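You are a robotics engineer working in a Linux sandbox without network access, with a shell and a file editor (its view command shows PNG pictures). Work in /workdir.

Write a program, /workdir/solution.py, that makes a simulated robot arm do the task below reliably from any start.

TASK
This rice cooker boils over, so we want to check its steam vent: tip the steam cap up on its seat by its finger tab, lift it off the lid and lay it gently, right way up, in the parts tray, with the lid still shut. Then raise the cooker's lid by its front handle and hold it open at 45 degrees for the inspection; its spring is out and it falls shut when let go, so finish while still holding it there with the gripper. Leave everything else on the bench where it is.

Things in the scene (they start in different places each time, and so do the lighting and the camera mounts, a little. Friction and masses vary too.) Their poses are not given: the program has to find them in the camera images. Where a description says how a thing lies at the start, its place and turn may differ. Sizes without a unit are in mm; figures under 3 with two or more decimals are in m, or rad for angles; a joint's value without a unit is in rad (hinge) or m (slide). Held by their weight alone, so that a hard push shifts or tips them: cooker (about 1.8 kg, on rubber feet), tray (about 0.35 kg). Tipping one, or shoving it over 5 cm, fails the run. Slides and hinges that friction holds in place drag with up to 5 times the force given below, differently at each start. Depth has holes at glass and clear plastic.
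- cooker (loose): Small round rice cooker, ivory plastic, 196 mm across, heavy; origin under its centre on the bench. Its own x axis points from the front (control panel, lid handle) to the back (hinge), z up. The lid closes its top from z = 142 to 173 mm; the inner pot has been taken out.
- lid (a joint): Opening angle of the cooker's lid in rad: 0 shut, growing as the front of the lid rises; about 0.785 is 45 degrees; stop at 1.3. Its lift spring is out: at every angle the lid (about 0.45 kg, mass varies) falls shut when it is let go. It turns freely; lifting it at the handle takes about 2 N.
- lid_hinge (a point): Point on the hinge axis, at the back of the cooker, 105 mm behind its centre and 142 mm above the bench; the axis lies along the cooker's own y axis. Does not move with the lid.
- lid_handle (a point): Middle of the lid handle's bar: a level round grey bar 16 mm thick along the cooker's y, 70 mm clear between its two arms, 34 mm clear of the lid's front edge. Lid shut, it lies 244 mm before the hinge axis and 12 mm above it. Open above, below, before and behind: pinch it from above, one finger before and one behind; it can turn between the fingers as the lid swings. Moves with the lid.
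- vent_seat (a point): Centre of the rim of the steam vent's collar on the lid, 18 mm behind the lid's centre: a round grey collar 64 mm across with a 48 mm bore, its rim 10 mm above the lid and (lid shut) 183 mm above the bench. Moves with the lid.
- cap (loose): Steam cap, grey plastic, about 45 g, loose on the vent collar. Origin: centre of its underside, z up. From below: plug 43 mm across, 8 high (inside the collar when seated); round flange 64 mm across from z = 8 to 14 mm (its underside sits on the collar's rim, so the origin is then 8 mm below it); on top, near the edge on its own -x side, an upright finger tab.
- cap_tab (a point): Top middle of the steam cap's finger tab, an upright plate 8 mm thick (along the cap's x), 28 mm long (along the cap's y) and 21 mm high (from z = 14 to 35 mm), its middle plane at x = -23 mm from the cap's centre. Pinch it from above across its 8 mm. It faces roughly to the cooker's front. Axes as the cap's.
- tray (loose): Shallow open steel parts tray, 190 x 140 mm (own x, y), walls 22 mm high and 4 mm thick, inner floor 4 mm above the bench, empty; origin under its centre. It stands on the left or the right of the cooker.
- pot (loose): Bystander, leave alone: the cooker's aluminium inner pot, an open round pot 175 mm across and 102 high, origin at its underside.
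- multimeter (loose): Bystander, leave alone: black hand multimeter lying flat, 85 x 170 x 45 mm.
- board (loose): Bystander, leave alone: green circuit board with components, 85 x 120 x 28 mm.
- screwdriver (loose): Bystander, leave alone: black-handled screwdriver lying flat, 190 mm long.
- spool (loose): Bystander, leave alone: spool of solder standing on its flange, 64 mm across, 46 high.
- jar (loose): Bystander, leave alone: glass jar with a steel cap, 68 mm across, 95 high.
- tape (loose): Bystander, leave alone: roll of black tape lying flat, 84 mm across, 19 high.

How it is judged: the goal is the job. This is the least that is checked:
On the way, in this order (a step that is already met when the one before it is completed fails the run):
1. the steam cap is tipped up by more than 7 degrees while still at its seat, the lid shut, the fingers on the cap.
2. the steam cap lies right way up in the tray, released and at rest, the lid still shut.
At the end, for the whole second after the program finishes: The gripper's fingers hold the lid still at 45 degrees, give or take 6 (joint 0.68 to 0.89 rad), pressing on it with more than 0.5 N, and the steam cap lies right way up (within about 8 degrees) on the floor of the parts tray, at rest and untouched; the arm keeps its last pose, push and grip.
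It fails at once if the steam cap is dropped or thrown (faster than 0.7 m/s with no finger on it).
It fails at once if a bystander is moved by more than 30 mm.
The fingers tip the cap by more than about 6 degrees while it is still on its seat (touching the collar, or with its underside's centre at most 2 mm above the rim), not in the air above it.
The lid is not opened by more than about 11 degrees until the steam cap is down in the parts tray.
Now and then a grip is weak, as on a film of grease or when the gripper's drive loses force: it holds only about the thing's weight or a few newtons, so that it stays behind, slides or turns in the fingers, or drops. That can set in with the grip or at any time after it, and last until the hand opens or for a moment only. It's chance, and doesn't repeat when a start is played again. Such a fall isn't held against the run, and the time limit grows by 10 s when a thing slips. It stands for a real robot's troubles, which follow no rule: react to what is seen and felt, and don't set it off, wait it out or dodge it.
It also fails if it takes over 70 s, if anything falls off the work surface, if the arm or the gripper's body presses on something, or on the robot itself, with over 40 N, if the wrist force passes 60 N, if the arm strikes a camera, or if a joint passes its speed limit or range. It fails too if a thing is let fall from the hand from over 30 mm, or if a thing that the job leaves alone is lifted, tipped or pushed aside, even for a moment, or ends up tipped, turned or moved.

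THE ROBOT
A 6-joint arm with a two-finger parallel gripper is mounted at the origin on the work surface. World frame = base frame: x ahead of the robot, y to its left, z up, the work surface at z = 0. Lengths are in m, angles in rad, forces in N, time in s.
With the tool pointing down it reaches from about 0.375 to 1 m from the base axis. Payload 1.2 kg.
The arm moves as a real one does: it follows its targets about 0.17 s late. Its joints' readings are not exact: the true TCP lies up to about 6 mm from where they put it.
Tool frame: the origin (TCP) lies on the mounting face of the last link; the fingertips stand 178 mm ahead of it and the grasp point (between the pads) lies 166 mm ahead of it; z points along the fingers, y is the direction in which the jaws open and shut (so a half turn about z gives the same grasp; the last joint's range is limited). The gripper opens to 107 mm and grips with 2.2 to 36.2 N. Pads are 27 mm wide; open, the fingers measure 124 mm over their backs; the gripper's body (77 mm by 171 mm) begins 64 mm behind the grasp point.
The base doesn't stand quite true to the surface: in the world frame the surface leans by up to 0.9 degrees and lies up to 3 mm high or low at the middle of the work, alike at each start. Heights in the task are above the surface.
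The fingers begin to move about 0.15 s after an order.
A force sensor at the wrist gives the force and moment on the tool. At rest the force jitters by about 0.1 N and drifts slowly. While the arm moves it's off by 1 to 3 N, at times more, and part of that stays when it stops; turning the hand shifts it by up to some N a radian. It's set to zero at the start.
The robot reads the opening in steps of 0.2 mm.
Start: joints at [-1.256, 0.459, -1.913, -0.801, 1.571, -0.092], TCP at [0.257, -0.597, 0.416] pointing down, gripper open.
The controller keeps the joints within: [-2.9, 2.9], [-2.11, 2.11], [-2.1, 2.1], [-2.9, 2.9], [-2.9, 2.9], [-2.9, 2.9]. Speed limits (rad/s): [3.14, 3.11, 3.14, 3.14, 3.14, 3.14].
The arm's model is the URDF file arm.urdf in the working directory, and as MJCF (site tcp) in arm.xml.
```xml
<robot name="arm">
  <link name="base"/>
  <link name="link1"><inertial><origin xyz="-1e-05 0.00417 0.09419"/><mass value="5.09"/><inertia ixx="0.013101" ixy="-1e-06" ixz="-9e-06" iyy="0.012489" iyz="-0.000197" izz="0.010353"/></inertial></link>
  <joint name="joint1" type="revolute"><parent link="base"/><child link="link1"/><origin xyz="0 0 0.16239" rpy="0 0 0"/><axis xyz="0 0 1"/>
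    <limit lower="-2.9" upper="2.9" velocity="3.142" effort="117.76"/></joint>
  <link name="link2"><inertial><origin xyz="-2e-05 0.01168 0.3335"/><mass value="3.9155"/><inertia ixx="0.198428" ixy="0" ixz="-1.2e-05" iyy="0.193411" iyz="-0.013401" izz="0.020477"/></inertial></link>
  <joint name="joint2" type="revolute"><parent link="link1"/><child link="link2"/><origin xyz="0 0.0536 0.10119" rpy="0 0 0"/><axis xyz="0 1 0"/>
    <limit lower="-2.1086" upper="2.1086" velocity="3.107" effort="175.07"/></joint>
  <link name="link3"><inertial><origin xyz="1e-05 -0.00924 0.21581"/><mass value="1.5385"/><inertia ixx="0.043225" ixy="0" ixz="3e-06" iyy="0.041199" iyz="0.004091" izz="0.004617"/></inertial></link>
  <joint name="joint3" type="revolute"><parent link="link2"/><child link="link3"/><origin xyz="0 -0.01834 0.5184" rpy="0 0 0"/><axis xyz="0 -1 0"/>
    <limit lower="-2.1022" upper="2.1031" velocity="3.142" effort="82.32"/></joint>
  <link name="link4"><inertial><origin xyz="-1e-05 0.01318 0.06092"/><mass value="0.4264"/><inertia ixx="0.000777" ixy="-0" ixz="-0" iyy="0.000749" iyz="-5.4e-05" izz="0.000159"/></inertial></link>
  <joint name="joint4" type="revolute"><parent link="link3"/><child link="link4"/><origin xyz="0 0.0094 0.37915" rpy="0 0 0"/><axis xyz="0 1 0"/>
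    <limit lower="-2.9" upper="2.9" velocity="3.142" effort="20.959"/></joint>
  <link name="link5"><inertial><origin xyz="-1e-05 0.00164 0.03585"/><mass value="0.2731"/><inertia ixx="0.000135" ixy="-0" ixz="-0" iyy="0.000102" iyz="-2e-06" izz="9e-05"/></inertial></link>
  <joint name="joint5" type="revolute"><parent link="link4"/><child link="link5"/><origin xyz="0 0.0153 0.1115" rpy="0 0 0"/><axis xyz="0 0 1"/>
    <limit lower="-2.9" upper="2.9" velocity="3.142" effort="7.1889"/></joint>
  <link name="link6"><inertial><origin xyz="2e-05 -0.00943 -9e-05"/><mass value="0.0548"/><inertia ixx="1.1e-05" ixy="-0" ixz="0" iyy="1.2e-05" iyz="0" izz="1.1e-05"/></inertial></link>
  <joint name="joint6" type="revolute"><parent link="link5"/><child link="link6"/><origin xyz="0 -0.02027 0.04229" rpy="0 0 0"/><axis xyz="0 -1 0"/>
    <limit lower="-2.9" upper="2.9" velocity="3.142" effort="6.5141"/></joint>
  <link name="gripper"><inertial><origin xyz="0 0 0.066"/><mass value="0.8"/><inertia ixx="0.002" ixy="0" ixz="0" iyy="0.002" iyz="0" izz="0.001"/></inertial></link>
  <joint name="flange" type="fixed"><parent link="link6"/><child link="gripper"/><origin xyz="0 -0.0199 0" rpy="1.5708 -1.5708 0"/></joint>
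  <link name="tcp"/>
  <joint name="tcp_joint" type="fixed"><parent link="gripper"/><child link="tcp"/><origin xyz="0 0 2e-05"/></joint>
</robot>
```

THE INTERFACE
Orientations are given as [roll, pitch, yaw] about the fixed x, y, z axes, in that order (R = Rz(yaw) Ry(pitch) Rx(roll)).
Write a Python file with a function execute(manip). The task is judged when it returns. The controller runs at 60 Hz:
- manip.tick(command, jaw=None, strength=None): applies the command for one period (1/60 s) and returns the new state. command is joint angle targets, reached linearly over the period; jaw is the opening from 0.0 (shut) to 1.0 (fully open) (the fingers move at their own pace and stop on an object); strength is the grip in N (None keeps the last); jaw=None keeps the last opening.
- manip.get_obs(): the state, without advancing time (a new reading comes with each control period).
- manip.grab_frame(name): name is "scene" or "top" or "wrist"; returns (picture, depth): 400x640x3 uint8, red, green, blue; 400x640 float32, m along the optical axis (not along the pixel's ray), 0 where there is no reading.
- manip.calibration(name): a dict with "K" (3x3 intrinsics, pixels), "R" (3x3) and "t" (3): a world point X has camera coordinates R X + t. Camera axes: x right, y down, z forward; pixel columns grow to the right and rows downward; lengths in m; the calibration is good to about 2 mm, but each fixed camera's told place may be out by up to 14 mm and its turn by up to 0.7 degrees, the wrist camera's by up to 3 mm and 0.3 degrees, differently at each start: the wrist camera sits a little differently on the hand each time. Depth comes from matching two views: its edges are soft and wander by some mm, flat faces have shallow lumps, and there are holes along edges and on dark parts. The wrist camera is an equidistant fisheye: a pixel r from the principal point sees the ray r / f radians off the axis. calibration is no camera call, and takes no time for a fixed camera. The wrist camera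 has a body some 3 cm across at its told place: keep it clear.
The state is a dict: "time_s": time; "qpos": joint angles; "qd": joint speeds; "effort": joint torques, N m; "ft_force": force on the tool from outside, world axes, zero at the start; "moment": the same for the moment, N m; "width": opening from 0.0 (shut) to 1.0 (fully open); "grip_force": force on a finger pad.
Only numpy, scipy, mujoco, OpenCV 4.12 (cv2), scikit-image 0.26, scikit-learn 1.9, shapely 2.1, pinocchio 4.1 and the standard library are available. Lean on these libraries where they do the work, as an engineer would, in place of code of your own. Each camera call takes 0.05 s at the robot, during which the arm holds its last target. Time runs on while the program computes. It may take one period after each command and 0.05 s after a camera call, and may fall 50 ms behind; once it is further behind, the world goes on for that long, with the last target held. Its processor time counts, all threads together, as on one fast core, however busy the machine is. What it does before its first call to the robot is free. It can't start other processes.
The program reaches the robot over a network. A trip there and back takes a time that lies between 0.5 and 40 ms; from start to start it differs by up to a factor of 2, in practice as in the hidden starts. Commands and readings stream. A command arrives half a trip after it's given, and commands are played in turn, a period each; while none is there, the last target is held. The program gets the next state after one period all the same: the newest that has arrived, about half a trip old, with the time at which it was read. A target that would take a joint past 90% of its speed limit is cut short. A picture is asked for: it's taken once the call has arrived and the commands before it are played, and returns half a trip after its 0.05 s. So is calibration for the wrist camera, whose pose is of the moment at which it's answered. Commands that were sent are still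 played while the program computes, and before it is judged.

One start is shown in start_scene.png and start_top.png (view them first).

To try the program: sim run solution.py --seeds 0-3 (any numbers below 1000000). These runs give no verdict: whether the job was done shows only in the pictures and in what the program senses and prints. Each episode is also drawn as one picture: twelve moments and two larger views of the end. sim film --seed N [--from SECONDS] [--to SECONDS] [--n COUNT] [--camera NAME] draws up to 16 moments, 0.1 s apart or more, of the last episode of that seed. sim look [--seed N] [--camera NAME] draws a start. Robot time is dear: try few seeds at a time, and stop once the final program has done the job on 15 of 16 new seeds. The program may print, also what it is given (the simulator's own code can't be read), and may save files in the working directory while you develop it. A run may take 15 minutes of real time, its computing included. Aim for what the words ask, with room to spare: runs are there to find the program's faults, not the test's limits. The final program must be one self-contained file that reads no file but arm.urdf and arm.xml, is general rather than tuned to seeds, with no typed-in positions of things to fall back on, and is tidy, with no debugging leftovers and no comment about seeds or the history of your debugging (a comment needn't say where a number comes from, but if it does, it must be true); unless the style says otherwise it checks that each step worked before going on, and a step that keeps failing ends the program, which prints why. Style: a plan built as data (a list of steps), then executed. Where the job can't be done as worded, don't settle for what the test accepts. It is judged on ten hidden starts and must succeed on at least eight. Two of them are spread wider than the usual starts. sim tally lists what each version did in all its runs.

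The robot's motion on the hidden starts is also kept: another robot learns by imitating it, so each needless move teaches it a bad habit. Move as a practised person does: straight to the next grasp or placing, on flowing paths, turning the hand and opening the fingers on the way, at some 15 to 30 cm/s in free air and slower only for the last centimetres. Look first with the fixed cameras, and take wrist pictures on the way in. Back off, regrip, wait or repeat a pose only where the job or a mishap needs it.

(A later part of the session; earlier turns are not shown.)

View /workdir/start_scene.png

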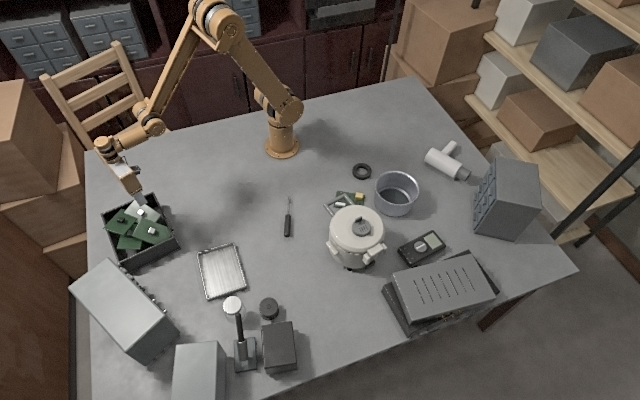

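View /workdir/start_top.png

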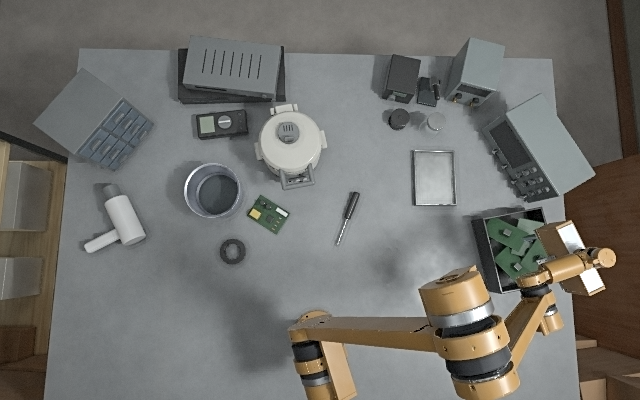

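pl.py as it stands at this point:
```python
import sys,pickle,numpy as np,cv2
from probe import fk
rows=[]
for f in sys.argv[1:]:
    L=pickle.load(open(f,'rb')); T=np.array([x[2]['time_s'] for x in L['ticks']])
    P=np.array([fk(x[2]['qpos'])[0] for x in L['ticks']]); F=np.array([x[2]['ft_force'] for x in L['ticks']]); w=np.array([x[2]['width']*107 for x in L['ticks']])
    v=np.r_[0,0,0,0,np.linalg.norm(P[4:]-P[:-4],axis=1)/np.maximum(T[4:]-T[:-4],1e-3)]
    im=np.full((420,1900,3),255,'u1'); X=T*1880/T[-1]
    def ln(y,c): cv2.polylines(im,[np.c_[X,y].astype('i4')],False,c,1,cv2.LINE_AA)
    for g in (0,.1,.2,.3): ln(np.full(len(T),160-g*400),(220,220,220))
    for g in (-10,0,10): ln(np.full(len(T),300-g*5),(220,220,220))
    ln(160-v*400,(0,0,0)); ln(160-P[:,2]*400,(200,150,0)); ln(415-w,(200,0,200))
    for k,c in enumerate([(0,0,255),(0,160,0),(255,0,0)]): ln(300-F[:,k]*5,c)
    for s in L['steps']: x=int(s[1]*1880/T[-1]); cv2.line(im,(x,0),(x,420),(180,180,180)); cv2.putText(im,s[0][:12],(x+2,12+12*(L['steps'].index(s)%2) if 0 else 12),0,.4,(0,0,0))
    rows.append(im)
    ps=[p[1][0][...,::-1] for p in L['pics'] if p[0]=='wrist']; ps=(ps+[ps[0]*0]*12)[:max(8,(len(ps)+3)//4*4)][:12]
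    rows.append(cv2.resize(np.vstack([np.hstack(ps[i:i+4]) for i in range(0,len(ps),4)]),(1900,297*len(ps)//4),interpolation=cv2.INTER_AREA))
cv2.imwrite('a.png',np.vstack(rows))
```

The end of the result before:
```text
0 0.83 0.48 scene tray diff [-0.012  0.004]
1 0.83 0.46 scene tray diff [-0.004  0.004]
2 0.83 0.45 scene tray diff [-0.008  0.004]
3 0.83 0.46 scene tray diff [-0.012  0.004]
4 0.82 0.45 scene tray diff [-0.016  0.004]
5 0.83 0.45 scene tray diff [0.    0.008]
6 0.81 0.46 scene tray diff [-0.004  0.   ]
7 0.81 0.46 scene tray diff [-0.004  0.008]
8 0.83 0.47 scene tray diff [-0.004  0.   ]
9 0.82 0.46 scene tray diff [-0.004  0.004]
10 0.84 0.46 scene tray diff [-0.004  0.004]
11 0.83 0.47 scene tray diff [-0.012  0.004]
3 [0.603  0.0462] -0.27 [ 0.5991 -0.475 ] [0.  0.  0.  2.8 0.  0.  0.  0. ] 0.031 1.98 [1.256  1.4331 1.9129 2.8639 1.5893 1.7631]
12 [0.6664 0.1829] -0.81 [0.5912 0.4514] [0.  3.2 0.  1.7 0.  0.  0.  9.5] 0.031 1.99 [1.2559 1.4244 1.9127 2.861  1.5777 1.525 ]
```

```bash
cd /workdir; run(){ (cat solution.py hooks.py; echo "FAULTS=$2") > dev$1.py; sim run dev$1.py --seeds $1 | cut -c1-150 | grep -v -e survey -e drawn; }
run 9 "[('carry_cap',10,10,2)]"; run 10 "[('carry_cap',36,10,2)]"; run 11 "[('carry_cap',88,10,2),('hold_lid',1,25,30)]"
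```

```text
seed 9: ran (23.2 s, 0.26 s of it while the program computed)
  peaks (forces smoothed over 0.04 s; joint_speed as a share of its limit): {'wrist_N': 8.31, 'joint_speed': 0.57}
  printed:
      reach_for_cap      0.28- 4.18 w= 34.0 g= 0.0 dF=[5.4 4.6 5.4] ck=[ 0.5827  0.0262 -0.001 ] 0.014 cap=[0.6007 0.0264 0.174 ]
      pinch_tab          4.18- 5.78 w=  7.9 g=15.0 dF=[2.3 2.6 2.3] ck=[0.5748 0.0198 0.0002] 0.033 cap=[0.5924 0.0211 0.1755]
      tip_cap            5.78- 6.66 w=  8.1 g= 4.7 dF=[1.2 1.  1.6] ck=[0.5748 0.0198 0.0002] 0.033 cap=[0.5924 0.0211 0.1755]
      carry_cap          6.66- 7.42 w=  0.4 g= 0.0 dF=[1.7 2.7 2.2] ck=[0.5748 0.0198 0.0002] 0.033 cap=[0.5924 0.0211 0.1755]
    carry cap: the cap slipped from the fingers
      recover_cap        7.42- 8.69 w= 34.0 g= 0.0 dF=[2.3 2.  2.6] ck=[0.5748 0.0198 0.0002] 0.033 cap=[0.5908 0.0195 0.1755]
      reach_for_cap      8.74- 9.49 w= 34.0 g= 0.0 dF=[1.9 2.  2.1] ck=[0.5748 0.0198 0.0002] 0.033 cap=[0.5908 0.0195 0.1755]
      pinch_tab          9.49-10.78 w=  7.9 g=15.0 dF=[1.3 1.7 2.5] ck=[0.5756 0.0196 0.0004] 0.041 cap=[0.5916 0.0203 0.1755]
      tip_cap           10.78-11.66 w=  7.9 g=15.0 dF=[1.4 2.7 8. ] ck=[0.5756 0.0196 0.0004] 0.041 cap=[0.5916 0.0203 0.1755]
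      carry_cap         11.66-14.04 w=  7.9 g=15.0 dF=[2.2 3.4 2.8] ck=[0.5756 0.0196 0.0004] 0.041 cap=[0.5916 0.0203 0.1755]
      lay_cap_down      14.04-14.93 w=  7.9 g=15.0 dF=[2.1 1.2 1.3] ck=[0.5756 0.0196 0.0004] 0.041 cap=[ 0.3069 -0.3766  0.0038]
      let_go_of_cap     14.93-15.35 w= 29.1 g= 0.0 dF=[0.7 0.8 0.9] ck=[0.5756 0.0196 0.0004] 0.041 cap=[ 0.307  -0.3782  0.0026]
      reach_for_handle  15.35-17.83 w= 42.1 g= 0.0 dF=[2.1 3.6 3.5] ck=[0.5756 0.0196 0.0004] 0.041 cap=[ 0.307  -0.3782  0.0026]
      pinch_handle      17.83-19.13 w= 15.5 g=18.0 dF=[2.1 1.8 1.9] ck=[0.5751 0.0198 0.0004] 0.038 cap=[ 0.307  -0.3782  0.0026]
      raise_lid         19.13-20.88 w= 15.7 g=18.0 dF=[6.5 2.  5.7] ck=[0.5751 0.0198 0.0004] 0.038 cap=[ 0.307  -0.3782  0.0026]
    holding the lid at 44.0 degrees
      hold_lid          20.88-21.25 w= 15.7 g=18.0 dF=[0.6 0.6 0.9] ck=[0.5751 0.0198 0.0004] 0.038 cap=[ 0.307  -0.3782  0.0026]
    data/r_15f2.pkl
1 run
seed 10: ran (22.07 s, 0.29 s of it while the program computed)
  peaks (forces smoothed over 0.04 s; joint_speed as a share of its limit): {'wrist_N': 9.1, 'joint_speed': 0.59}
  printed:
      reach_for_cap      0.27- 4.18 w= 34.0 g= 0.0 dF=[4.9 4.  4.8] ck=[ 0.5912  0.0436 -0.0002] -0.554 cap=[0.6065 0.0341 0.1748]
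      pinch_tab          4.18- 5.68 w=  7.9 g=15.0 dF=[1.6 4.1 1.6] ck=[0.595  0.0461 0.0003] -0.540 cap=[0.6107 0.037  0.1754]
      tip_cap            5.68- 6.57 w=  7.9 g=15.0 dF=[1.8 2.3 7.9] ck=[0.595  0.0461 0.0003] -0.540 cap=[0.6107 0.037  0.1754]
      carry_cap          6.57- 7.77 w=  0.4 g= 0.0 dF=[2.  3.2 3.6] ck=[0.595  0.0461 0.0003] -0.540 cap=[0.6107 0.037  0.1754]
    carry cap: the cap slipped from the fingers
      recover_cap        7.77- 8.98 w= 34.0 g= 0.0 dF=[2.1 1.6 2. ] ck=[0.595  0.0461 0.0003] -0.540 cap=[0.5687 0.3029 0.    ]
      reach_for_cap      8.98- 9.97 w= 34.0 g= 0.0 dF=[1.8 3.6 1.4] ck=[0.595  0.0461 0.0003] -0.540 cap=[0.5687 0.3029 0.    ]
      pinch_tab          9.97-11.25 w=  7.9 g=15.0 dF=[3.2 2.2 3.6] ck=[0.595  0.0461 0.0003] -0.540 cap=[ 0.5685  0.3029 -0.    ]
      tip_cap           11.25-11.25 w=  7.9 g=15.0 dF=[0 0 0] ck=[0.595  0.0461 0.0003] -0.540 cap=[ 0.5685  0.3029 -0.    ]
      carry_cap         11.25-13.27 w=  7.9 g=15.0 dF=[2.9 2.9 2.4] ck=[0.595  0.0461 0.0003] -0.540 cap=[ 0.5685  0.3029 -0.    ]
      lay_cap_down      13.27-14.12 w=  7.9 g=15.0 dF=[1.5 1.3 2.1] ck=[0.595  0.0461 0.0003] -0.540 cap=[0.5258 0.4445 0.004 ]
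      let_go_of_cap     14.12-14.54 w= 29.1 g= 0.0 dF=[1.  1.1 0.7] ck=[0.595  0.0461 0.0003] -0.540 cap=[0.5255 0.4436 0.0034]
      reach_for_handle  14.54-16.71 w= 42.1 g= 0.0 dF=[3.7 2.9 3.7] ck=[0.595  0.0461 0.0003] -0.540 cap=[0.5255 0.4436 0.0034]
      pinch_handle      16.71-17.98 w= 15.5 g=18.0 dF=[2.2 2.6 3.3] ck=[0.595  0.0467 0.0004] -0.544 cap=[0.5255 0.4436 0.0034]
      raise_lid         17.98-19.73 w= 15.5 g=18.0 dF=[7.  4.5 5.6] ck=[0.595  0.0467 0.0004] -0.544 cap=[0.5255 0.4436 0.0034]
    holding the lid at 44.5 degrees
      hold_lid          19.73-20.09 w= 15.5 g=18.0 dF=[0.7 1.5 1.8] ck=[0.595  0.0467 0.0004] -0.544 cap=[0.5255 0.4436 0.0034]
    data/r_f61b.pkl
1 run
seed 11: ran (17.92 s, 0.25 s of it while the program computed)
  peaks (forces smoothed over 0.04 s; joint_speed as a share of its limit): {'wrist_N': 8.66, 'joint_speed': 0.61}
  printed:
      reach_for_cap      0.27- 4.18 w= 34.0 g= 0.0 dF=[5.4 4.8 6.1] ck=[0.6192 0.0235 0.    ] -0.812 cap=[0.6316 0.0105 0.175 ]
      pinch_tab          4.18- 5.73 w=  7.9 g=15.0 dF=[1.5 2.6 4.3] ck=[0.639  0.0286 0.0004] -0.797 cap=[0.6521 0.0161 0.1757]
      tip_cap            5.73- 6.62 w=  7.9 g=15.0 dF=[1.5 1.7 4.3] ck=[0.639  0.0286 0.0004] -0.797 cap=[0.6521 0.0161 0.1757]
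      carry_cap          6.62- 8.67 w=  0.4 g= 0.0 dF=[2.8 3.  3.1] ck=[0.639  0.0286 0.0004] -0.797 cap=[0.6521 0.0161 0.1757]
    carry cap: the cap slipped from the fingers
      recover_cap        8.67-10.33 w= 34.0 g= 0.0 dF=[1.4 2.  1.5] ck=[0.639  0.0286 0.0004] -0.797 cap=[0.3284 0.3272 0.004 ]
      reach_for_handle  10.33-11.77 w= 42.1 g= 0.0 dF=[3.1 2.3 1.6] ck=[0.639  0.0286 0.0004] -0.797 cap=[0.3284 0.3272 0.004 ]
      pinch_handle      11.77-13.03 w= 15.5 g=18.0 dF=[1.9 2.8 1.9] ck=[0.6399 0.0271 0.0005] -0.798 cap=[0.3284 0.3272 0.004 ]
      raise_lid         13.03-14.79 w= 15.5 g=18.0 dF=[6.8 5.3 6.6] ck=[0.6399 0.0271 0.0005] -0.798 cap=[0.3284 0.3272 0.004 ]
    holding the lid at 47.0 degrees
      hold_lid          14.79-15.99 w= 15.7 g=18.0 dF=[6.2 5.  4.1] ck=[0.6399 0.0271 0.0005] -0.798 cap=[0.3284 0.3272 0.004 ]
    data/r_3d91.pkl
1 run
```

```bash
cd /workdir; python -m pyflakes solution.py 2>&1 | head; awk 'length>115' solution.py; sed -n '/^class Robot/,$p' solution.py; python pl.py data/r_3d91.pkl
```

View /workdir/a.png

```text
class Robot:
    """Kinematics, smooth motion along paths, the gripper and the cameras."""

    def __init__(self, manip):
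        self.model = mujoco.MjModel.from_xml_path("arm.xml")
        self.data = mujoco.MjData(self.model)
        self.manip = manip
        self.bench = np.eye(4)
        self.state = manip.get_obs()
        self.target = np.array(self.state["qpos"])
        self.speed = 0.0
        self.heading = UP
        self.opening, self.strength = FULL_OPENING, TAB_FORCE

        told = manip.calibration("wrist")
        self.mount = np.linalg.inv(self.hand_at(self.target)) @ self.camera_pose(told)
        x, y = self.pixel_grid(told["K"])
        off_axis = np.minimum(np.hypot(x, y), 1.4)
        stretch = np.sinc(off_axis / np.pi) / np.cos(off_axis)
        self.wrist_rays = np.dstack([x * stretch, y * stretch, np.ones_like(x)]).astype(np.float32)

    # Kinematics

    def hand_at(self, q):
        return np.linalg.inv(self.bench) @ self.hand_in_base(q)

    def hand_in_base(self, q):
        self.data.qpos[:] = q
        mujoco.mj_kinematics(self.model, self.data)
        T = np.eye(4)
        T[:3, :3] = self.data.site_xmat[0].reshape(3, 3)
        T[:3, 3] = self.data.site_xpos[0] + GRASP_DEPTH * T[:3, 2]
        return T

    @property
    def hand(self):
        return self.hand_at(self.target)

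    def solve(self, goal, q):
        """Joint angles for a pose. At a joint's limit the hand keeps the place and leans."""
        goal = self.bench @ goal
        weights = np.array([1, 1, 1, 0.01, 0.01, 0.01])
        jacobian = np.zeros((6, 6))
        for _ in range(25):
            T = self.hand_in_base(q)
            mujoco.mj_comPos(self.model, self.data)
            mujoco.mj_jac(self.model, self.data, jacobian[:3], jacobian[3:], T[:3, 3].copy(),
                          self.model.site_bodyid[0])
            error = np.r_[goal[:3, 3] - T[:3, 3], turn_between(T, goal)]
            step = np.linalg.solve(jacobian, error)
            if np.any(q + step > JOINT_HIGH) or np.any(q + step < JOINT_LOW):
                step = lsq_linear(jacobian * weights[:, None], error * weights, method="bvls",
                                  bounds=(JOINT_LOW - q, JOINT_HIGH - q), tol=1e-14).x
            size = np.abs(step).max()
            q = q + step / max(1, size / 0.4)
            if size < 0.003:
                break
        return q

    def posture_for(self, goal):
        """Folded-wrist joint angles for a pose with the hand pointing about down."""
        q = FOLDED.copy()
        q[0] = np.arctan2(goal[1, 3], goal[0, 3]) - 0.1
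        q[5] = (yaw_of(self.hand_at(q)) - yaw_of(goal) + np.pi) % (2 * np.pi) - np.pi
        return self.solve(goal, np.clip(q, JOINT_LOW, JOINT_HIGH))

    def reaches(self, goal, q):
        T = self.hand_at(q)
        return (np.linalg.norm(T[:3, 3] - goal[:3, 3]) < 0.001
                and np.linalg.norm(turn_between(T, goal)) < np.radians(3))

    def outline(self, q):
        """Centres and radii of spheres along the undersides of the hand, camera and wrist."""
        hand = self.hand_at(q)
        body = [(x, y, -0.064) for x in (-0.0385, 0.0385) for y in np.linspace(-0.0855, 0.0855, 5)]
        joint, axis = self.data.xanchor[3], self.data.xaxis[3]
        wrist = [joint + along * axis for along in (0.02, -0.04, -0.09)] + [self.data.xanchor[4]]
        centres = np.vstack([outof(hand, np.array([*body, self.mount[:3, 3]])),
                             into(self.bench, np.array(wrist))])
        return centres, np.r_[np.zeros(len(body)), 0.025, np.full(len(wrist), 0.035)]

    # Motion

    def tick(self):
        self.state = self.manip.tick(self.target, jaw=self.opening / FULL_OPENING, strength=self.strength)

    def dwell(self, seconds, watch=None):
        self.speed = 0.0
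        for _ in range(round(seconds / DT)):
            self.tick()
            if watch:
                watch()

    def move(self, poses, **options):
        joints = [self.target]
        for T in poses[1:]:
            joints.append(self.solve(T, joints[-1]))
        self.follow(np.array(joints), **options)

    def follow(self, joints, cruise=CRUISE, end_speed=None, watch=None):
        """Run along a joint path and ease to a stop, or to an end speed that the next path takes over.

        When watch raises a Mishap the arm brakes along the path before the Mishap is passed on.
        """
        hands = [self.hand_at(q) for q in joints]
        steps = np.array([np.hypot(np.linalg.norm(B[:3, 3] - A[:3, 3]),
                                   TURN_RADIUS * np.linalg.norm(turn_between(A, B)))
                          for A, B in zip(hands, hands[1:])])
        length = running_length(np.maximum(steps, 1e-6))
        path = CubicSpline(length, joints)
        end = length[-1]

        s = np.linspace(0, end, 200)
        limit = np.minimum(cruise, JOINT_SPEED / np.abs(path(s, 1)).max(1))
        limit = np.minimum(limit, np.sqrt(4.0 / (np.abs(path(s, 2)).max(1) + 1e-6)))
        limit = np.minimum(limit, (end_speed or TOUCH_SPEED) + 3.2 * (end - s))
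        braking = 2 * ACCELERATION * s
        limit = np.sqrt(np.minimum.accumulate((limit ** 2 + braking)[::-1])[::-1] - braking)

        done, mishap = 0.0, None
        while done < end and not (mishap and self.speed <= 0):
            change = ACCELERATION * (-2 if mishap else cruise / CRUISE)
            self.speed = np.clip(self.speed + change * DT, 0, np.interp(done, s, limit))
            done = min(done + self.speed * DT, end)
            self.target = path(done)
            self.tick()
            if watch and not mishap:
                try:
                    watch()
                except Mishap as seen:
                    mishap = seen
        way = self.hand_at(path(done))[:3, 3] - self.hand_at(path(done - 0.001))[:3, 3]
        self.heading = way / (np.linalg.norm(way) + 1e-9)
        if end_speed is None or mishap:
            self.speed = 0.0
        if mishap:
            raise mishap

    def fold_wrist_towards(self, goal):
        """Swing from the start to a pose, folding the wrist on the way and arriving from above."""
        start, end = self.target, self.posture_for(goal)
        lift = (self.solve(raised(self.hand, 0.01), start) - start) / 0.01
        sink = (self.solve(raised(goal, -0.01), end) - end) / 0.01
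        path = CubicHermiteSpline((0, 1), (start, end), (end - start + 0.25 * lift, 0.3 * sink))
        joints = path(np.linspace(0, 1, 50))
        self.follow(np.clip(joints, JOINT_LOW, JOINT_HIGH), cruise=0.3, end_speed=LOOK_SPEED)

    def ahead(self, distance):
        """A via point that keeps the hand's present direction of travel."""
        return self.hand[:3, 3] + distance * self.heading

    def descend(self, goal, watch=None):
        """Flow on from the present motion into a short straight approach to a pose."""
        back = -goal[:3, 2] * min(0.035, 0.5 * np.linalg.norm(self.hand[:3, 3] - goal[:3, 3]))
        vias = [self.ahead(0.008), goal[:3, 3] + back, goal[:3, 3] + 0.4 * back]
        self.move(curve(self.hand, vias, goal, 0.6), cruise=0.11, watch=watch)

    # Gripper and force

    @property
    def width(self):
        return self.state["width"] * FULL_OPENING

    def close(self, strength):
        """Shut the fingers and wait until they press on something and stand still."""
        self.opening, self.strength = 0.0, strength
        widths = []
        for _ in range(round(1.5 / DT)):
            self.dwell(DT)
            widths.append(self.width)
            if len(widths) > 18 and np.ptp(widths[-5:]) < 0.0005 and widths[0] - self.width > 0.004:
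                break

    def release(self, opening):
        held = self.width
        self.opening = opening
        for _ in range(round(0.8 / DT)):
            self.dwell(DT)
            if self.width > min(held + 0.008, opening - 0.002):
                break

    def bump_watch(self, limit):
        """A watch for a force that departs from its recent level."""
        level = np.array(self.state["ft_force"], float)

        def watch():
            change = self.state["ft_force"] - level
            level[:] += 0.02 * change
            if np.linalg.norm(change) > limit:
                raise Mishap(f"the hand met a force of {np.linalg.norm(change):.0f} N")
        return watch

    # Cameras

    @staticmethod
    def camera_pose(calibration):
        T = np.eye(4)
        T[:3, :3], T[:3, 3] = calibration["R"], calibration["t"]
        return np.linalg.inv(T)

    @staticmethod
    def pixel_grid(K):
        rows, columns = np.indices((400, 640))
        return (columns - K[0][2]) / K[0][0], (rows - K[1][2]) / K[1][1]

    def fixed_view(self, name):
        """What a fixed camera sees besides the hand, as points with heights above the bench."""
        depth = self.manip.grab_frame(name)[1]
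        told = self.manip.calibration(name)
        x, y = self.pixel_grid(told["K"])
        points = outof(self.camera_pose(told), np.dstack([x * depth, y * depth, depth])[depth > 0])
        points[:, 2] = into(fit_bench(points), points)[:, 2]
        own = (radius(points - self.hand[:3, 3]) < 0.14) & (points[:, 2] > 0.12)
        return points[between(points[:, 2], -0.03, 0.3) & ~own]

    def wrist_view(self):
        """What the wrist camera sees besides the hand, and the hand's pose at that moment."""
        before = self.state
        depth = self.manip.grab_frame("wrist")[1]
        after = self.state = self.manip.get_obs()
        times = before["time_s"], max(after["time_s"], before["time_s"] + SHUTTER_TIME)
        q = CubicHermiteSpline(times, (before["qpos"], after["qpos"]),
                               (before["qd"], after["qd"]))(times[1] - SHUTTER_TIME)

        seen = outof(self.mount.astype(np.float32), (self.wrist_rays * depth[..., None]).reshape(-1, 3))
        valid = depth.ravel() > 0
        x, y, z = np.abs(seen[:, 0]), np.abs(seen[:, 1]), seen[:, 2]
        if self.width > 0.025:
            self.centre_mount(seen, valid & (x < 0.008) & between(z, -0.025, 0.0))
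        own = valid & (((x < 0.018) & (y < self.width / 2 + 0.013) & (z < FINGERTIP - 0.002))
                       | ((x < 0.06) & (y < 0.1) & (z < -0.045)))
        own = cv2.dilate(own.reshape(depth.shape).astype(np.uint8), np.ones((7, 7))).ravel() > 0

        hand = self.hand_at(q)
        seen = seen[valid & ~own & (depth.ravel() < 0.8)]
        level = fit_bench(outof(hand, seen[::3]))
        self.bench = self.bench @ level
        hand = np.linalg.inv(level) @ hand
        return outof(hand, seen), hand

    def centre_mount(self, seen, level_with_pads):
        """Take out the camera's sideways mounting error: the pads lie evenly about the hand's axis."""
        y = seen[level_with_pads, 1]
        pads = [y[np.abs(y - side * self.width / 2) < 0.005] for side in (-1, 1)]
        if min(map(len, pads)) > 20:
            error = (np.median(pads[0]) + np.median(pads[1])) / 2
            self.mount[1, 3] -= error
            seen[:, 1] -= error


# --------------------------------------------------------------------------------------------- job

class Job:
    """What is known about the scene, and the steps that act on it."""

    def __init__(self, robot):
        self.robot = robot
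        self.first_points = self.first_centre = self.obstacles = None
        self.cooker = self.tray = self.cap = None
        self.cap_seated = True
        self.side = 1               # which way round the jaws are on the thing at hand
        self.spot = None            # where the cap is to lie, in the tray's frame
        self.lid_angle = 0.0

    # Helpers

    @property
    def seat(self):
        return self.cooker @ pose((SEAT_X, 0, SEAT_Z))

    def tab_grasp(self, cap):
        return cap @ pinch(TAB_GRIP, self.side)

    def bar_grasp(self, angle):
        """The hand on the handle at a lid angle; it stays upright, so the front finger bears the lid."""
        bar = outof(pitched(HINGE, angle), BAR)
        return self.cooker @ pinch(bar + BAR_GRIP - BAR, self.side)

    def level_hand(self, place, height):
        """The hand pointing straight down at a place, turned as it is now."""
        return upright(*place, height, yaw_of(self.robot.hand) - np.pi / 2) @ pinch((0, 0, 0), 1)

    def choose_side(self, thing, point):
        """Of the two equal grasps take the one that has room and turns the last joint less."""
        def cost(side):
            q = self.robot.posture_for(thing @ pinch(point, side))
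            return abs(q[5] - self.robot.target[5]) + 5 * (abs(q[5]) > 2.4) + 10 * (self.clearance(q) < MIN_ROOM)
        self.side = min((1, -1), key=cost)

    def clearance(self, q):
        centres, radii = self.robot.outline(q)
        offset = centres[:, None] - around(self.obstacles, centres[0], 0.45)
        offset[..., 2] = np.maximum(offset[..., 2], 0)
        return (np.linalg.norm(offset, axis=2).min(1, initial=1.0) - radii).min()

    def choose_spot(self):
        """The place and turn of the cap in the tray that leave the arm room with the least detour."""
        options = itertools.product((0, -0.022, 0.022, -0.045, 0.045), (0, -0.018, 0.018),
                                    np.radians((0, -25, 25, -50, 50, -75, 75, -100, 100)))
        front_finger = np.array([(TAB_X - TAB_OPENING / 2 - 0.009, y, 0) for y in (-0.014, 0.014)])
        self.spot, most_room = None, MIN_ROOM
        for x, y, turn in sorted(options, key=lambda o: np.hypot(o[0], o[1]) + 0.04 * abs(o[2])):
            spot = upright(x, y, TRAY_FLOOR, yaw_of(self.cap) - yaw_of(self.tray) + turn)
            if np.any(np.abs(outof(spot, front_finger)[:, :2]) > TRAY_HALF - 0.008):
                continue
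            grasp = self.tab_grasp(self.tray @ spot)
            q = self.robot.posture_for(grasp)
            if self.robot.reaches(grasp, q) and abs(q[5] - self.robot.target[5]) < 2.6:
                room = self.clearance(q)
                if room > most_room:
                    self.spot, most_room = spot, room
                if room > AMPLE_ROOM:
                    break
        if self.spot is None:
            raise Mishap("the arm has no room to lay the cap in the tray")

    def in_tray(self, cap):
        x, y, z = into(self.tray, cap[:3, 3])
        return (np.all(np.abs([x, y]) < TRAY_HALF - 0.02) and abs(z - TRAY_FLOOR) < 0.006
                and tilt_of(cap) < np.radians(6))

    def cap_watch(self):
        if self.robot.width < TAB_HALF[0]:
            raise Mishap("the cap slipped from the fingers")

    def bar_watch(self):
        if self.robot.width < 1.5 * BAR_RADIUS:
            raise Mishap("the handle slipped from the fingers")

    def arch_to(self, goal, watch=None):
        """Rise, cross over the cooker's height and come down towards a pose as far as the hover."""
        here, there = self.robot.hand[:3, 3], goal[:3, 3]
        near = np.linalg.norm(here[:2] - there[:2]) < 0.06
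        height = max(there[2] + HOVER + 0.015, 0 if near else TRAVEL_HEIGHT)
        vias = [np.r_[there[:2], height]]
        if here[2] < height - 0.002:
            vias.insert(0, np.r_[here[:2], height])
        if here[2] < height - 0.12:
            vias.insert(0, here + 0.03 * UP)
        self.robot.move(curve(self.robot.hand, vias, raised(goal, HOVER), 0.85),
                        end_speed=LOOK_SPEED, watch=watch)

    # Steps

    def survey(self):
        def tray_in(points):
            return find_tray(HeightMap(points, (0.15, -0.65), (0.85, 0.65)), np.radians(np.arange(-90, 90, 5)))

        points = self.robot.fixed_view("top")
        heights = HeightMap(points, *WORK_AREA)
        self.cooker = fit_cooker(points, find_cooker(heights))
        self.cap = self.seat
        self.first_points, self.first_centre = points, self.cooker[:3, 3].copy()
        self.obstacles = heights.columns(0.035)[::2]
        self.tray = tray_in(points)
        if self.tray is None:
            points = self.robot.fixed_view("scene")
            points[:, :2] += (self.first_centre - fit_cooker(points, self.first_centre)[:3, 3])[:2]
            self.tray = tray_in(points)
        if self.tray is None:
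            raise Mishap("the tray is not in sight")

    def reach_for_cap(self):
        self.choose_side(self.cap, TAB_GRIP)
        self.robot.opening = TAB_OPENING
        grasp = self.tab_grasp(self.cap)
        if self.robot.target[4] > 0:
            self.robot.fold_wrist_towards(raised(grasp, HOVER))
        else:
            self.arch_to(grasp)

    def pinch_tab(self):
        robot = self.robot
        points, _ = robot.wrist_view()
        if self.cap_seated:
            self.register(fit_cooker(points, self.cooker[:3, 3]))
            self.cap = self.seat
        cap = fit_cap(points, self.cap)
        if cap is None:
            raise Mishap("the cap's tab is not in sight")
        self.cap = cap
        self.side = 1 if robot.hand[:3, 1] @ cap[:3, 0] > 0 else -1
        robot.descend(self.tab_grasp(cap), robot.bump_watch(BUMP_FORCE))
        robot.opening = 0.0
        robot.dwell(DT)
        self.choose_spot()
        robot.close(TAB_FORCE)
        if abs(robot.width - 2 * TAB_HALF[0]) > 0.003:
            raise Mishap(f"the fingers shut to {1000 * robot.width:.0f} mm, not on the tab")

    def register(self, cooker):
        """Move what the fixed camera found by its error, which the wrist camera's cooker shows."""
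        error = np.r_[cooker[:2, 3] - self.first_centre[:2], 0]
        self.first_points += error
        self.obstacles += error
        self.first_centre += error
        self.tray = pose(error) @ self.tray
        self.cooker = cooker

    def tip_cap(self):
        """Draw the tab forward, so that the cap rocks up on its front edge."""
        if not self.cap_seated:
            return
        robot = self.robot
        edge = (-FLANGE_RADIUS, 0, FLANGE_UNDER)
        eased = raised(self.cap, 0.0003)        # so that the edge doesn't bear hard on the collar
        caps = [eased @ pitched(edge, -a) for a in np.linspace(0, TIP_ANGLE, 8)]
        robot.move([self.tab_grasp(cap) for cap in caps], cruise=0.05, watch=self.cap_watch)
        robot.dwell(0.08, self.cap_watch)
        cap = fit_flange(robot.wrist_view()[0], caps[-1])
        if cap is None or tilt_of(cap) < np.radians(9):
            raise Mishap("the cap did not tip up")

    def carry_cap(self):
        self.arch_to(self.tab_grasp(self.tray @ self.spot), self.cap_watch)

    def lay_cap_down(self):
        robot = self.robot
        points, hand = robot.wrist_view()
        nominal = hand @ np.linalg.inv(pinch(TAB_GRIP, self.side))
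        cap = fit_flange(points, nominal)
        self.cap_watch()
        cap = nominal if cap is None else cap @ upright(0, 0, 0, yaw_of(np.linalg.inv(cap) @ nominal))

        centre = self.tray[:2, 3]
        low = around(points[points[:, 2] < 0.04], centre, 0.2)
        tray = find_tray(HeightMap(low, centre - 0.16, centre + 0.16),
                         yaw_of(self.tray) + np.radians((-3, 0, 3)))
        if tray is not None and np.linalg.norm(tray[:2, 3] - centre) < 0.04:
            self.tray = tray
        floor = into(self.tray, low)
        floor = floor[np.all(np.abs(floor[:, :2]) < TRAY_HALF - 0.015, axis=1), 2]
        sink = TRAY_FLOOR - np.median(floor) if len(floor) > 200 else 0.0

        self.cap = raised(self.tray @ self.spot, -sink)
        bump = robot.bump_watch(1.5 * BUMP_FORCE)
        robot.descend(self.cap @ np.linalg.inv(cap) @ hand, lambda: (self.cap_watch(), bump()))

    def let_go_of_cap(self):
        self.robot.dwell(0.1)
        self.robot.release(TAB_OPENING)
        cap = fit_flange(self.robot.wrist_view()[0], self.cap)
        if cap is None or not self.in_tray(cap):
            raise Mishap("the cap does not lie right way up in the tray")
        self.cap = cap

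    def reach_for_handle(self):
        self.choose_side(self.cooker, BAR_GRIP)
        self.robot.opening = BAR_OPENING
        self.arch_to(self.bar_grasp(0.0))

    def pinch_handle(self):
        robot = self.robot
        self.cooker = fit_cooker(robot.wrist_view()[0], self.cooker[:3, 3])
        robot.descend(self.bar_grasp(0.0), robot.bump_watch(BUMP_FORCE))
        robot.close(BAR_FORCE)
        if abs(robot.width - 2 * BAR_RADIUS) > 0.003:
            raise Mishap(f"the fingers shut to {1000 * robot.width:.0f} mm, not on the handle")

    def swing_lid(self, angle):
        bump = self.robot.bump_watch(2 * BUMP_FORCE)
        self.robot.move([self.bar_grasp(a) for a in np.linspace(self.lid_angle, angle, 16)],
                        cruise=0.16, watch=lambda: (self.bar_watch(), bump()))
        self.lid_angle = angle

    def raise_lid(self):
        self.lid_angle = 0.0
        self.swing_lid(LID_ANGLE)

    def hold_lid(self):
        for _ in range(3):
            self.robot.dwell(0.3, self.bar_watch)
            angle = measure_lid(self.robot.wrist_view()[0], self.cooker)
            self.bar_watch()
            if abs(angle - LID_ANGLE) < np.radians(2.5):
                print(f"holding the lid at {np.degrees(angle):.1f} degrees")
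                return
            self.swing_lid(self.lid_angle + np.clip(LID_ANGLE - angle, -0.15, 0.15))
        raise Mishap(f"the lid stays at {np.degrees(angle):.0f} degrees")

    # Recoveries: each returns the step to go on with

    def look_again(self):
        return Job.survey

    def search_for_cap(self):
        """Look from where the hand is; then from above what the fixed cameras suggest, and the lid."""
        robot = self.robot
        before = HeightMap(self.first_points, *WORK_AREA)

        def look():
            points = robot.wrist_view()[0]
            caps = (fit_cap(points, guess) for guess in [self.seat, *new_lumps(points, before)])
            return next((cap for cap in caps if cap is not None and tilt_of(cap) < np.radians(35)), None)

        cap = look()
        if cap is not None:
            return cap
        lumps = [lump for camera in ("scene", "top") for lump in new_lumps(robot.fixed_view(camera), before)[:1]]
        for place in [*lumps, self.seat]:
            if 0.3 < np.hypot(*place[:2, 3]) < 0.72:
                self.arch_to(self.level_hand(place[:2, 3], TRAVEL_HEIGHT + 0.02 - HOVER))
                robot.dwell(0.2)
                cap = look()
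                if cap is not None:
                    return cap
        raise Mishap("the cap is nowhere to be seen with its tab up")

    def recover_cap(self):
        """Let go, rise and find where the cap has come to lie."""
        robot = self.robot
        robot.release(TAB_OPENING)
        here = robot.hand
        rise = np.clip(TRAVEL_HEIGHT + 0.02 - here[2, 3], 0.005, 0.09)
        robot.move(curve(here, [here[:3, 3] + rise / 2 * UP], self.level_hand(here[:2, 3], here[2, 3] + rise)))
        robot.dwell(0.3)
        self.cap = self.search_for_cap()
        if self.in_tray(self.cap):
            return Job.reach_for_handle
        self.cap_seated = np.linalg.norm(self.cap[:3, 3] - self.seat[:3, 3]) < 0.006
        self.choose_side(self.cap, TAB_GRIP)
        if self.clearance(robot.posture_for(self.tab_grasp(self.cap))) < MIN_ROOM:
            raise Mishap("the hand has no room where the cap lies")
        return Job.reach_for_cap

    def recover_handle(self):
        """Let the lid down if it is still held, then let go for a fresh grip."""
        robot = self.robot
        if abs(robot.width - 2 * BAR_RADIUS) < 0.003:
            rise = robot.hand[2, 3] - self.bar_grasp(0.0)[2, 3]
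            self.lid_angle = np.arcsin(np.clip(rise / np.linalg.norm(BAR - HINGE), 0, 1))
            if self.lid_angle > 0.02:
                self.swing_lid(0.0)
        robot.release(BAR_OPENING)
        return Job.reach_for_handle


Step = namedtuple("Step", "action recovery")

PLAN = [
    Step(Job.survey, Job.look_again),
    Step(Job.reach_for_cap, Job.recover_cap),
    Step(Job.pinch_tab, Job.recover_cap),
    Step(Job.tip_cap, Job.recover_cap),
    Step(Job.carry_cap, Job.recover_cap),
    Step(Job.lay_cap_down, Job.recover_cap),
    Step(Job.let_go_of_cap, Job.recover_cap),
    Step(Job.reach_for_handle, Job.recover_handle),
    Step(Job.pinch_handle, Job.recover_handle),
    Step(Job.raise_lid, Job.recover_handle),
    Step(Job.hold_lid, Job.recover_handle),
]


def execute(manip):
    job = Job(Robot(manip))
    actions = [step.action for step in PLAN]
    failures = Counter()
    index = 0
    while index < len(PLAN):
        step = PLAN[index]
        name = step.action.__name__.replace("_", " ")
        try:
            step.action(job)
            index += 1
        except Mishap as mishap:
            failures[index] += 1
            print(f"{name}: {mishap}")
            if failures[index] >= MAX_TRIES:
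                print(f"giving up: '{name}' failed {MAX_TRIES} times")
                return
            try:
                index = actions.index(step.recovery(job))
            except Mishap as dead_end:
                print(f"giving up: {dead_end}")
                return
```

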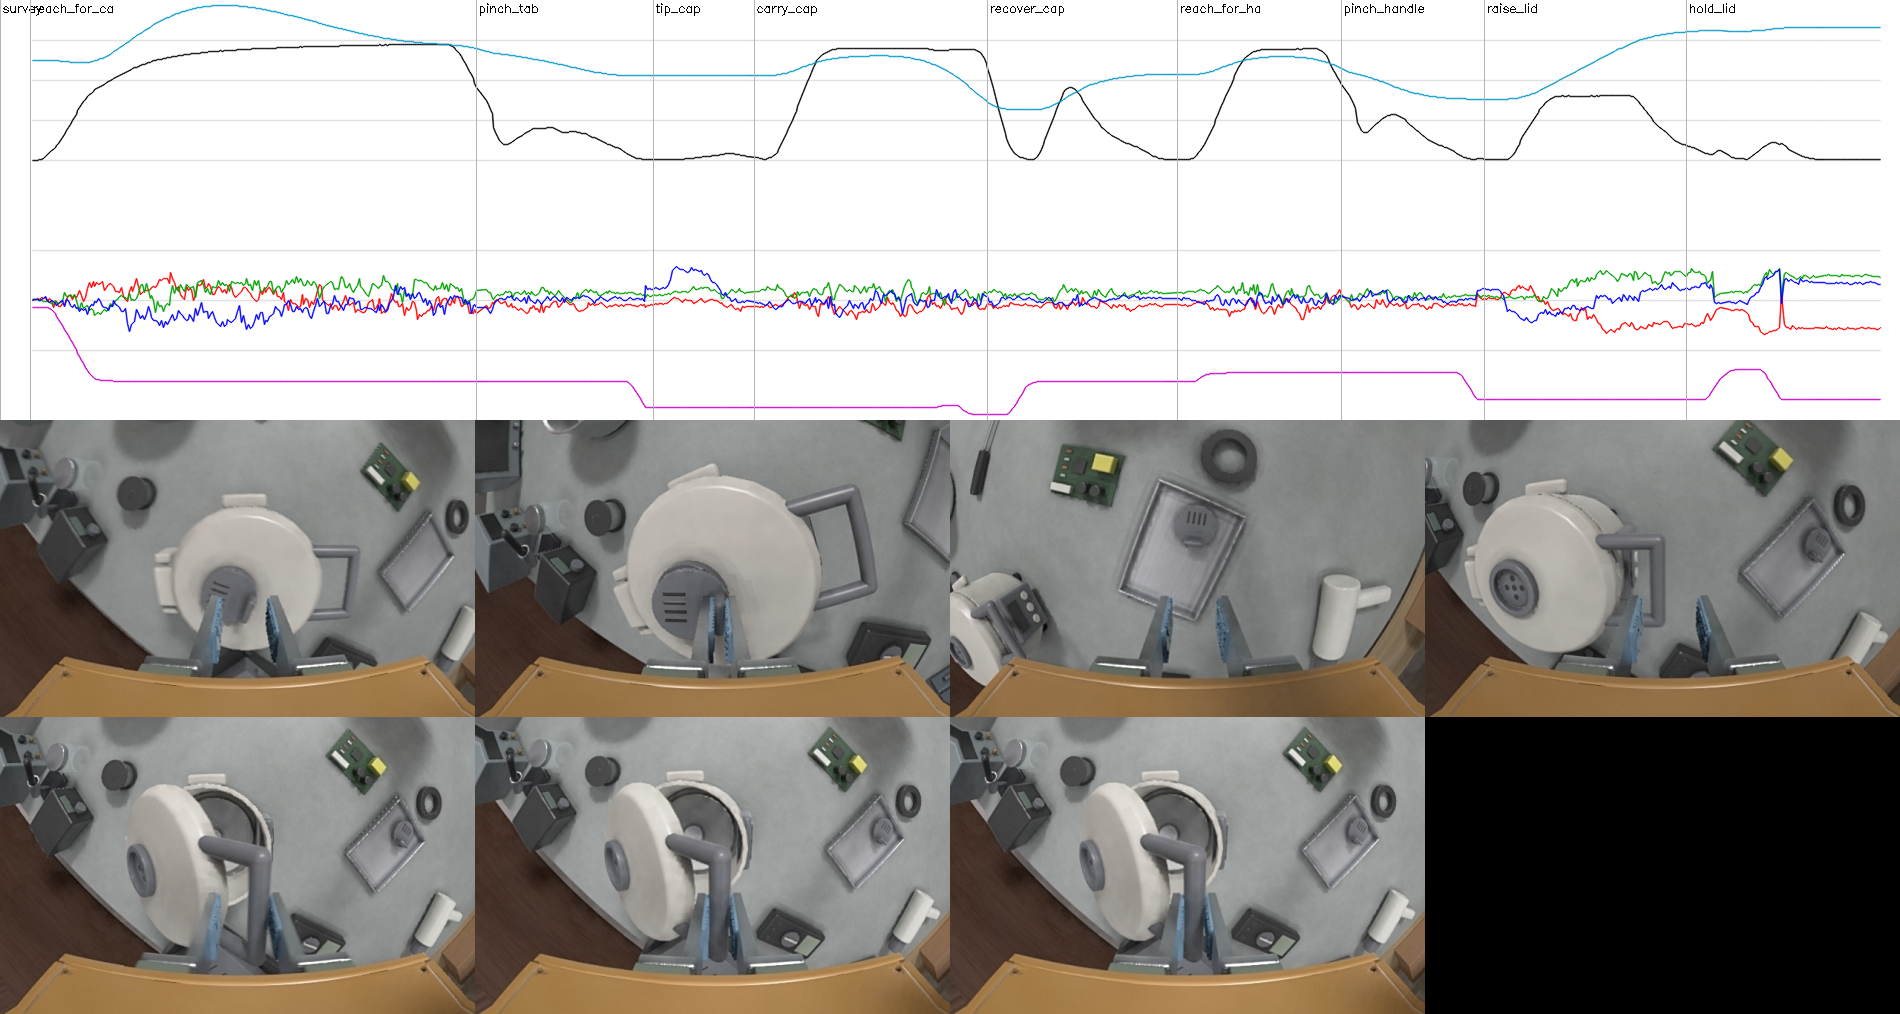

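```bash
cd /workdir; python - <<'E'
s=open('solution.py').read()
a="if len(widths) > 18 and np.ptp(widths[-5:]) < 0.0005 and widths[0] - self.width > 0.004:"
assert a in s
s=s.replace(a,"if len(widths) > 20 and np.ptp(widths[-5:]) < 0.0005:").replace("wait until they press on something and stand still","wait until they stand still")
open('solution.py','w').write(s)
E
sim run solution.py --seeds 1000-1007
```

```text
seed 1000: ran (16.24 s, 0.22 s of it while the program computed)
  peaks (forces smoothed over 0.04 s; joint_speed as a share of its limit): {'wrist_N': 8.12, 'joint_speed': 0.61}
  printed:
    holding the lid at 44.0 degrees
seed 1001: ran (15.9 s, 0.22 s of it while the program computed)
  peaks (forces smoothed over 0.04 s; joint_speed as a share of its limit): {'wrist_N': 8.52, 'joint_speed': 0.63}
  printed:
    holding the lid at 44.5 degrees
seed 1002: ran (17.11 s, 0.21 s of it while the program computed)
  peaks (forces smoothed over 0.04 s; joint_speed as a share of its limit): {'wrist_N': 7.2, 'joint_speed': 0.57}
  printed:
    holding the lid at 44.0 degrees
seed 1003: ran (16.37 s, 0.27 s of it while the program computed)
  peaks (forces smoothed over 0.04 s; joint_speed as a share of its limit): {'wrist_N': 8.94, 'joint_speed': 0.61}
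  printed:
    holding the lid at 44.5 degrees
seed 1004: ran (17.08 s, 0.2 s of it while the program computed)
  peaks (forces smoothed over 0.04 s; joint_speed as a share of its limit): {'wrist_N': 8.67, 'joint_speed': 0.58}
  printed:
    holding the lid at 44.0 degrees
seed 1005: ran (15.35 s, 0.21 s of it while the program computed)
  peaks (forces smoothed over 0.04 s; joint_speed as a share of its limit): {'wrist_N': 8.47, 'joint_speed': 0.62}
  printed:
    holding the lid at 44.0 degrees
seed 1006: ran (16.71 s, 0.21 s of it while the program computed)
  peaks (forces smoothed over 0.04 s; joint_speed as a share of its limit): {'wrist_N': 9.0, 'joint_speed': 0.58}
  printed:
    holding the lid at 44.5 degrees
seed 1007: ran (16.54 s, 0.21 s of it while the program computed)
  peaks (forces smoothed over 0.04 s; joint_speed as a share of its limit): {'wrist_N': 6.97, 'joint_speed': 0.58}
  printed:
    holding the lid at 44.0 degrees
seed 1000 drawn, picture: /workdir/pics/film_35_1000.png
seed 1001 drawn, picture: /workdir/pics/film_35_1001.png
seed 1002 drawn, picture: /workdir/pics/film_35_1002.png
seed 1003 drawn, picture: /workdir/pics/film_35_1003.png
seed 1004 drawn, picture: /workdir/pics/film_35_1004.png
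seed 1005 drawn, picture: /workdir/pics/film_35_1005.png
seed 1006 drawn, picture: /workdir/pics/film_35_1006.png
seed 1007 drawn, picture: /workdir/pics/film_35_1007.png
8 run
```

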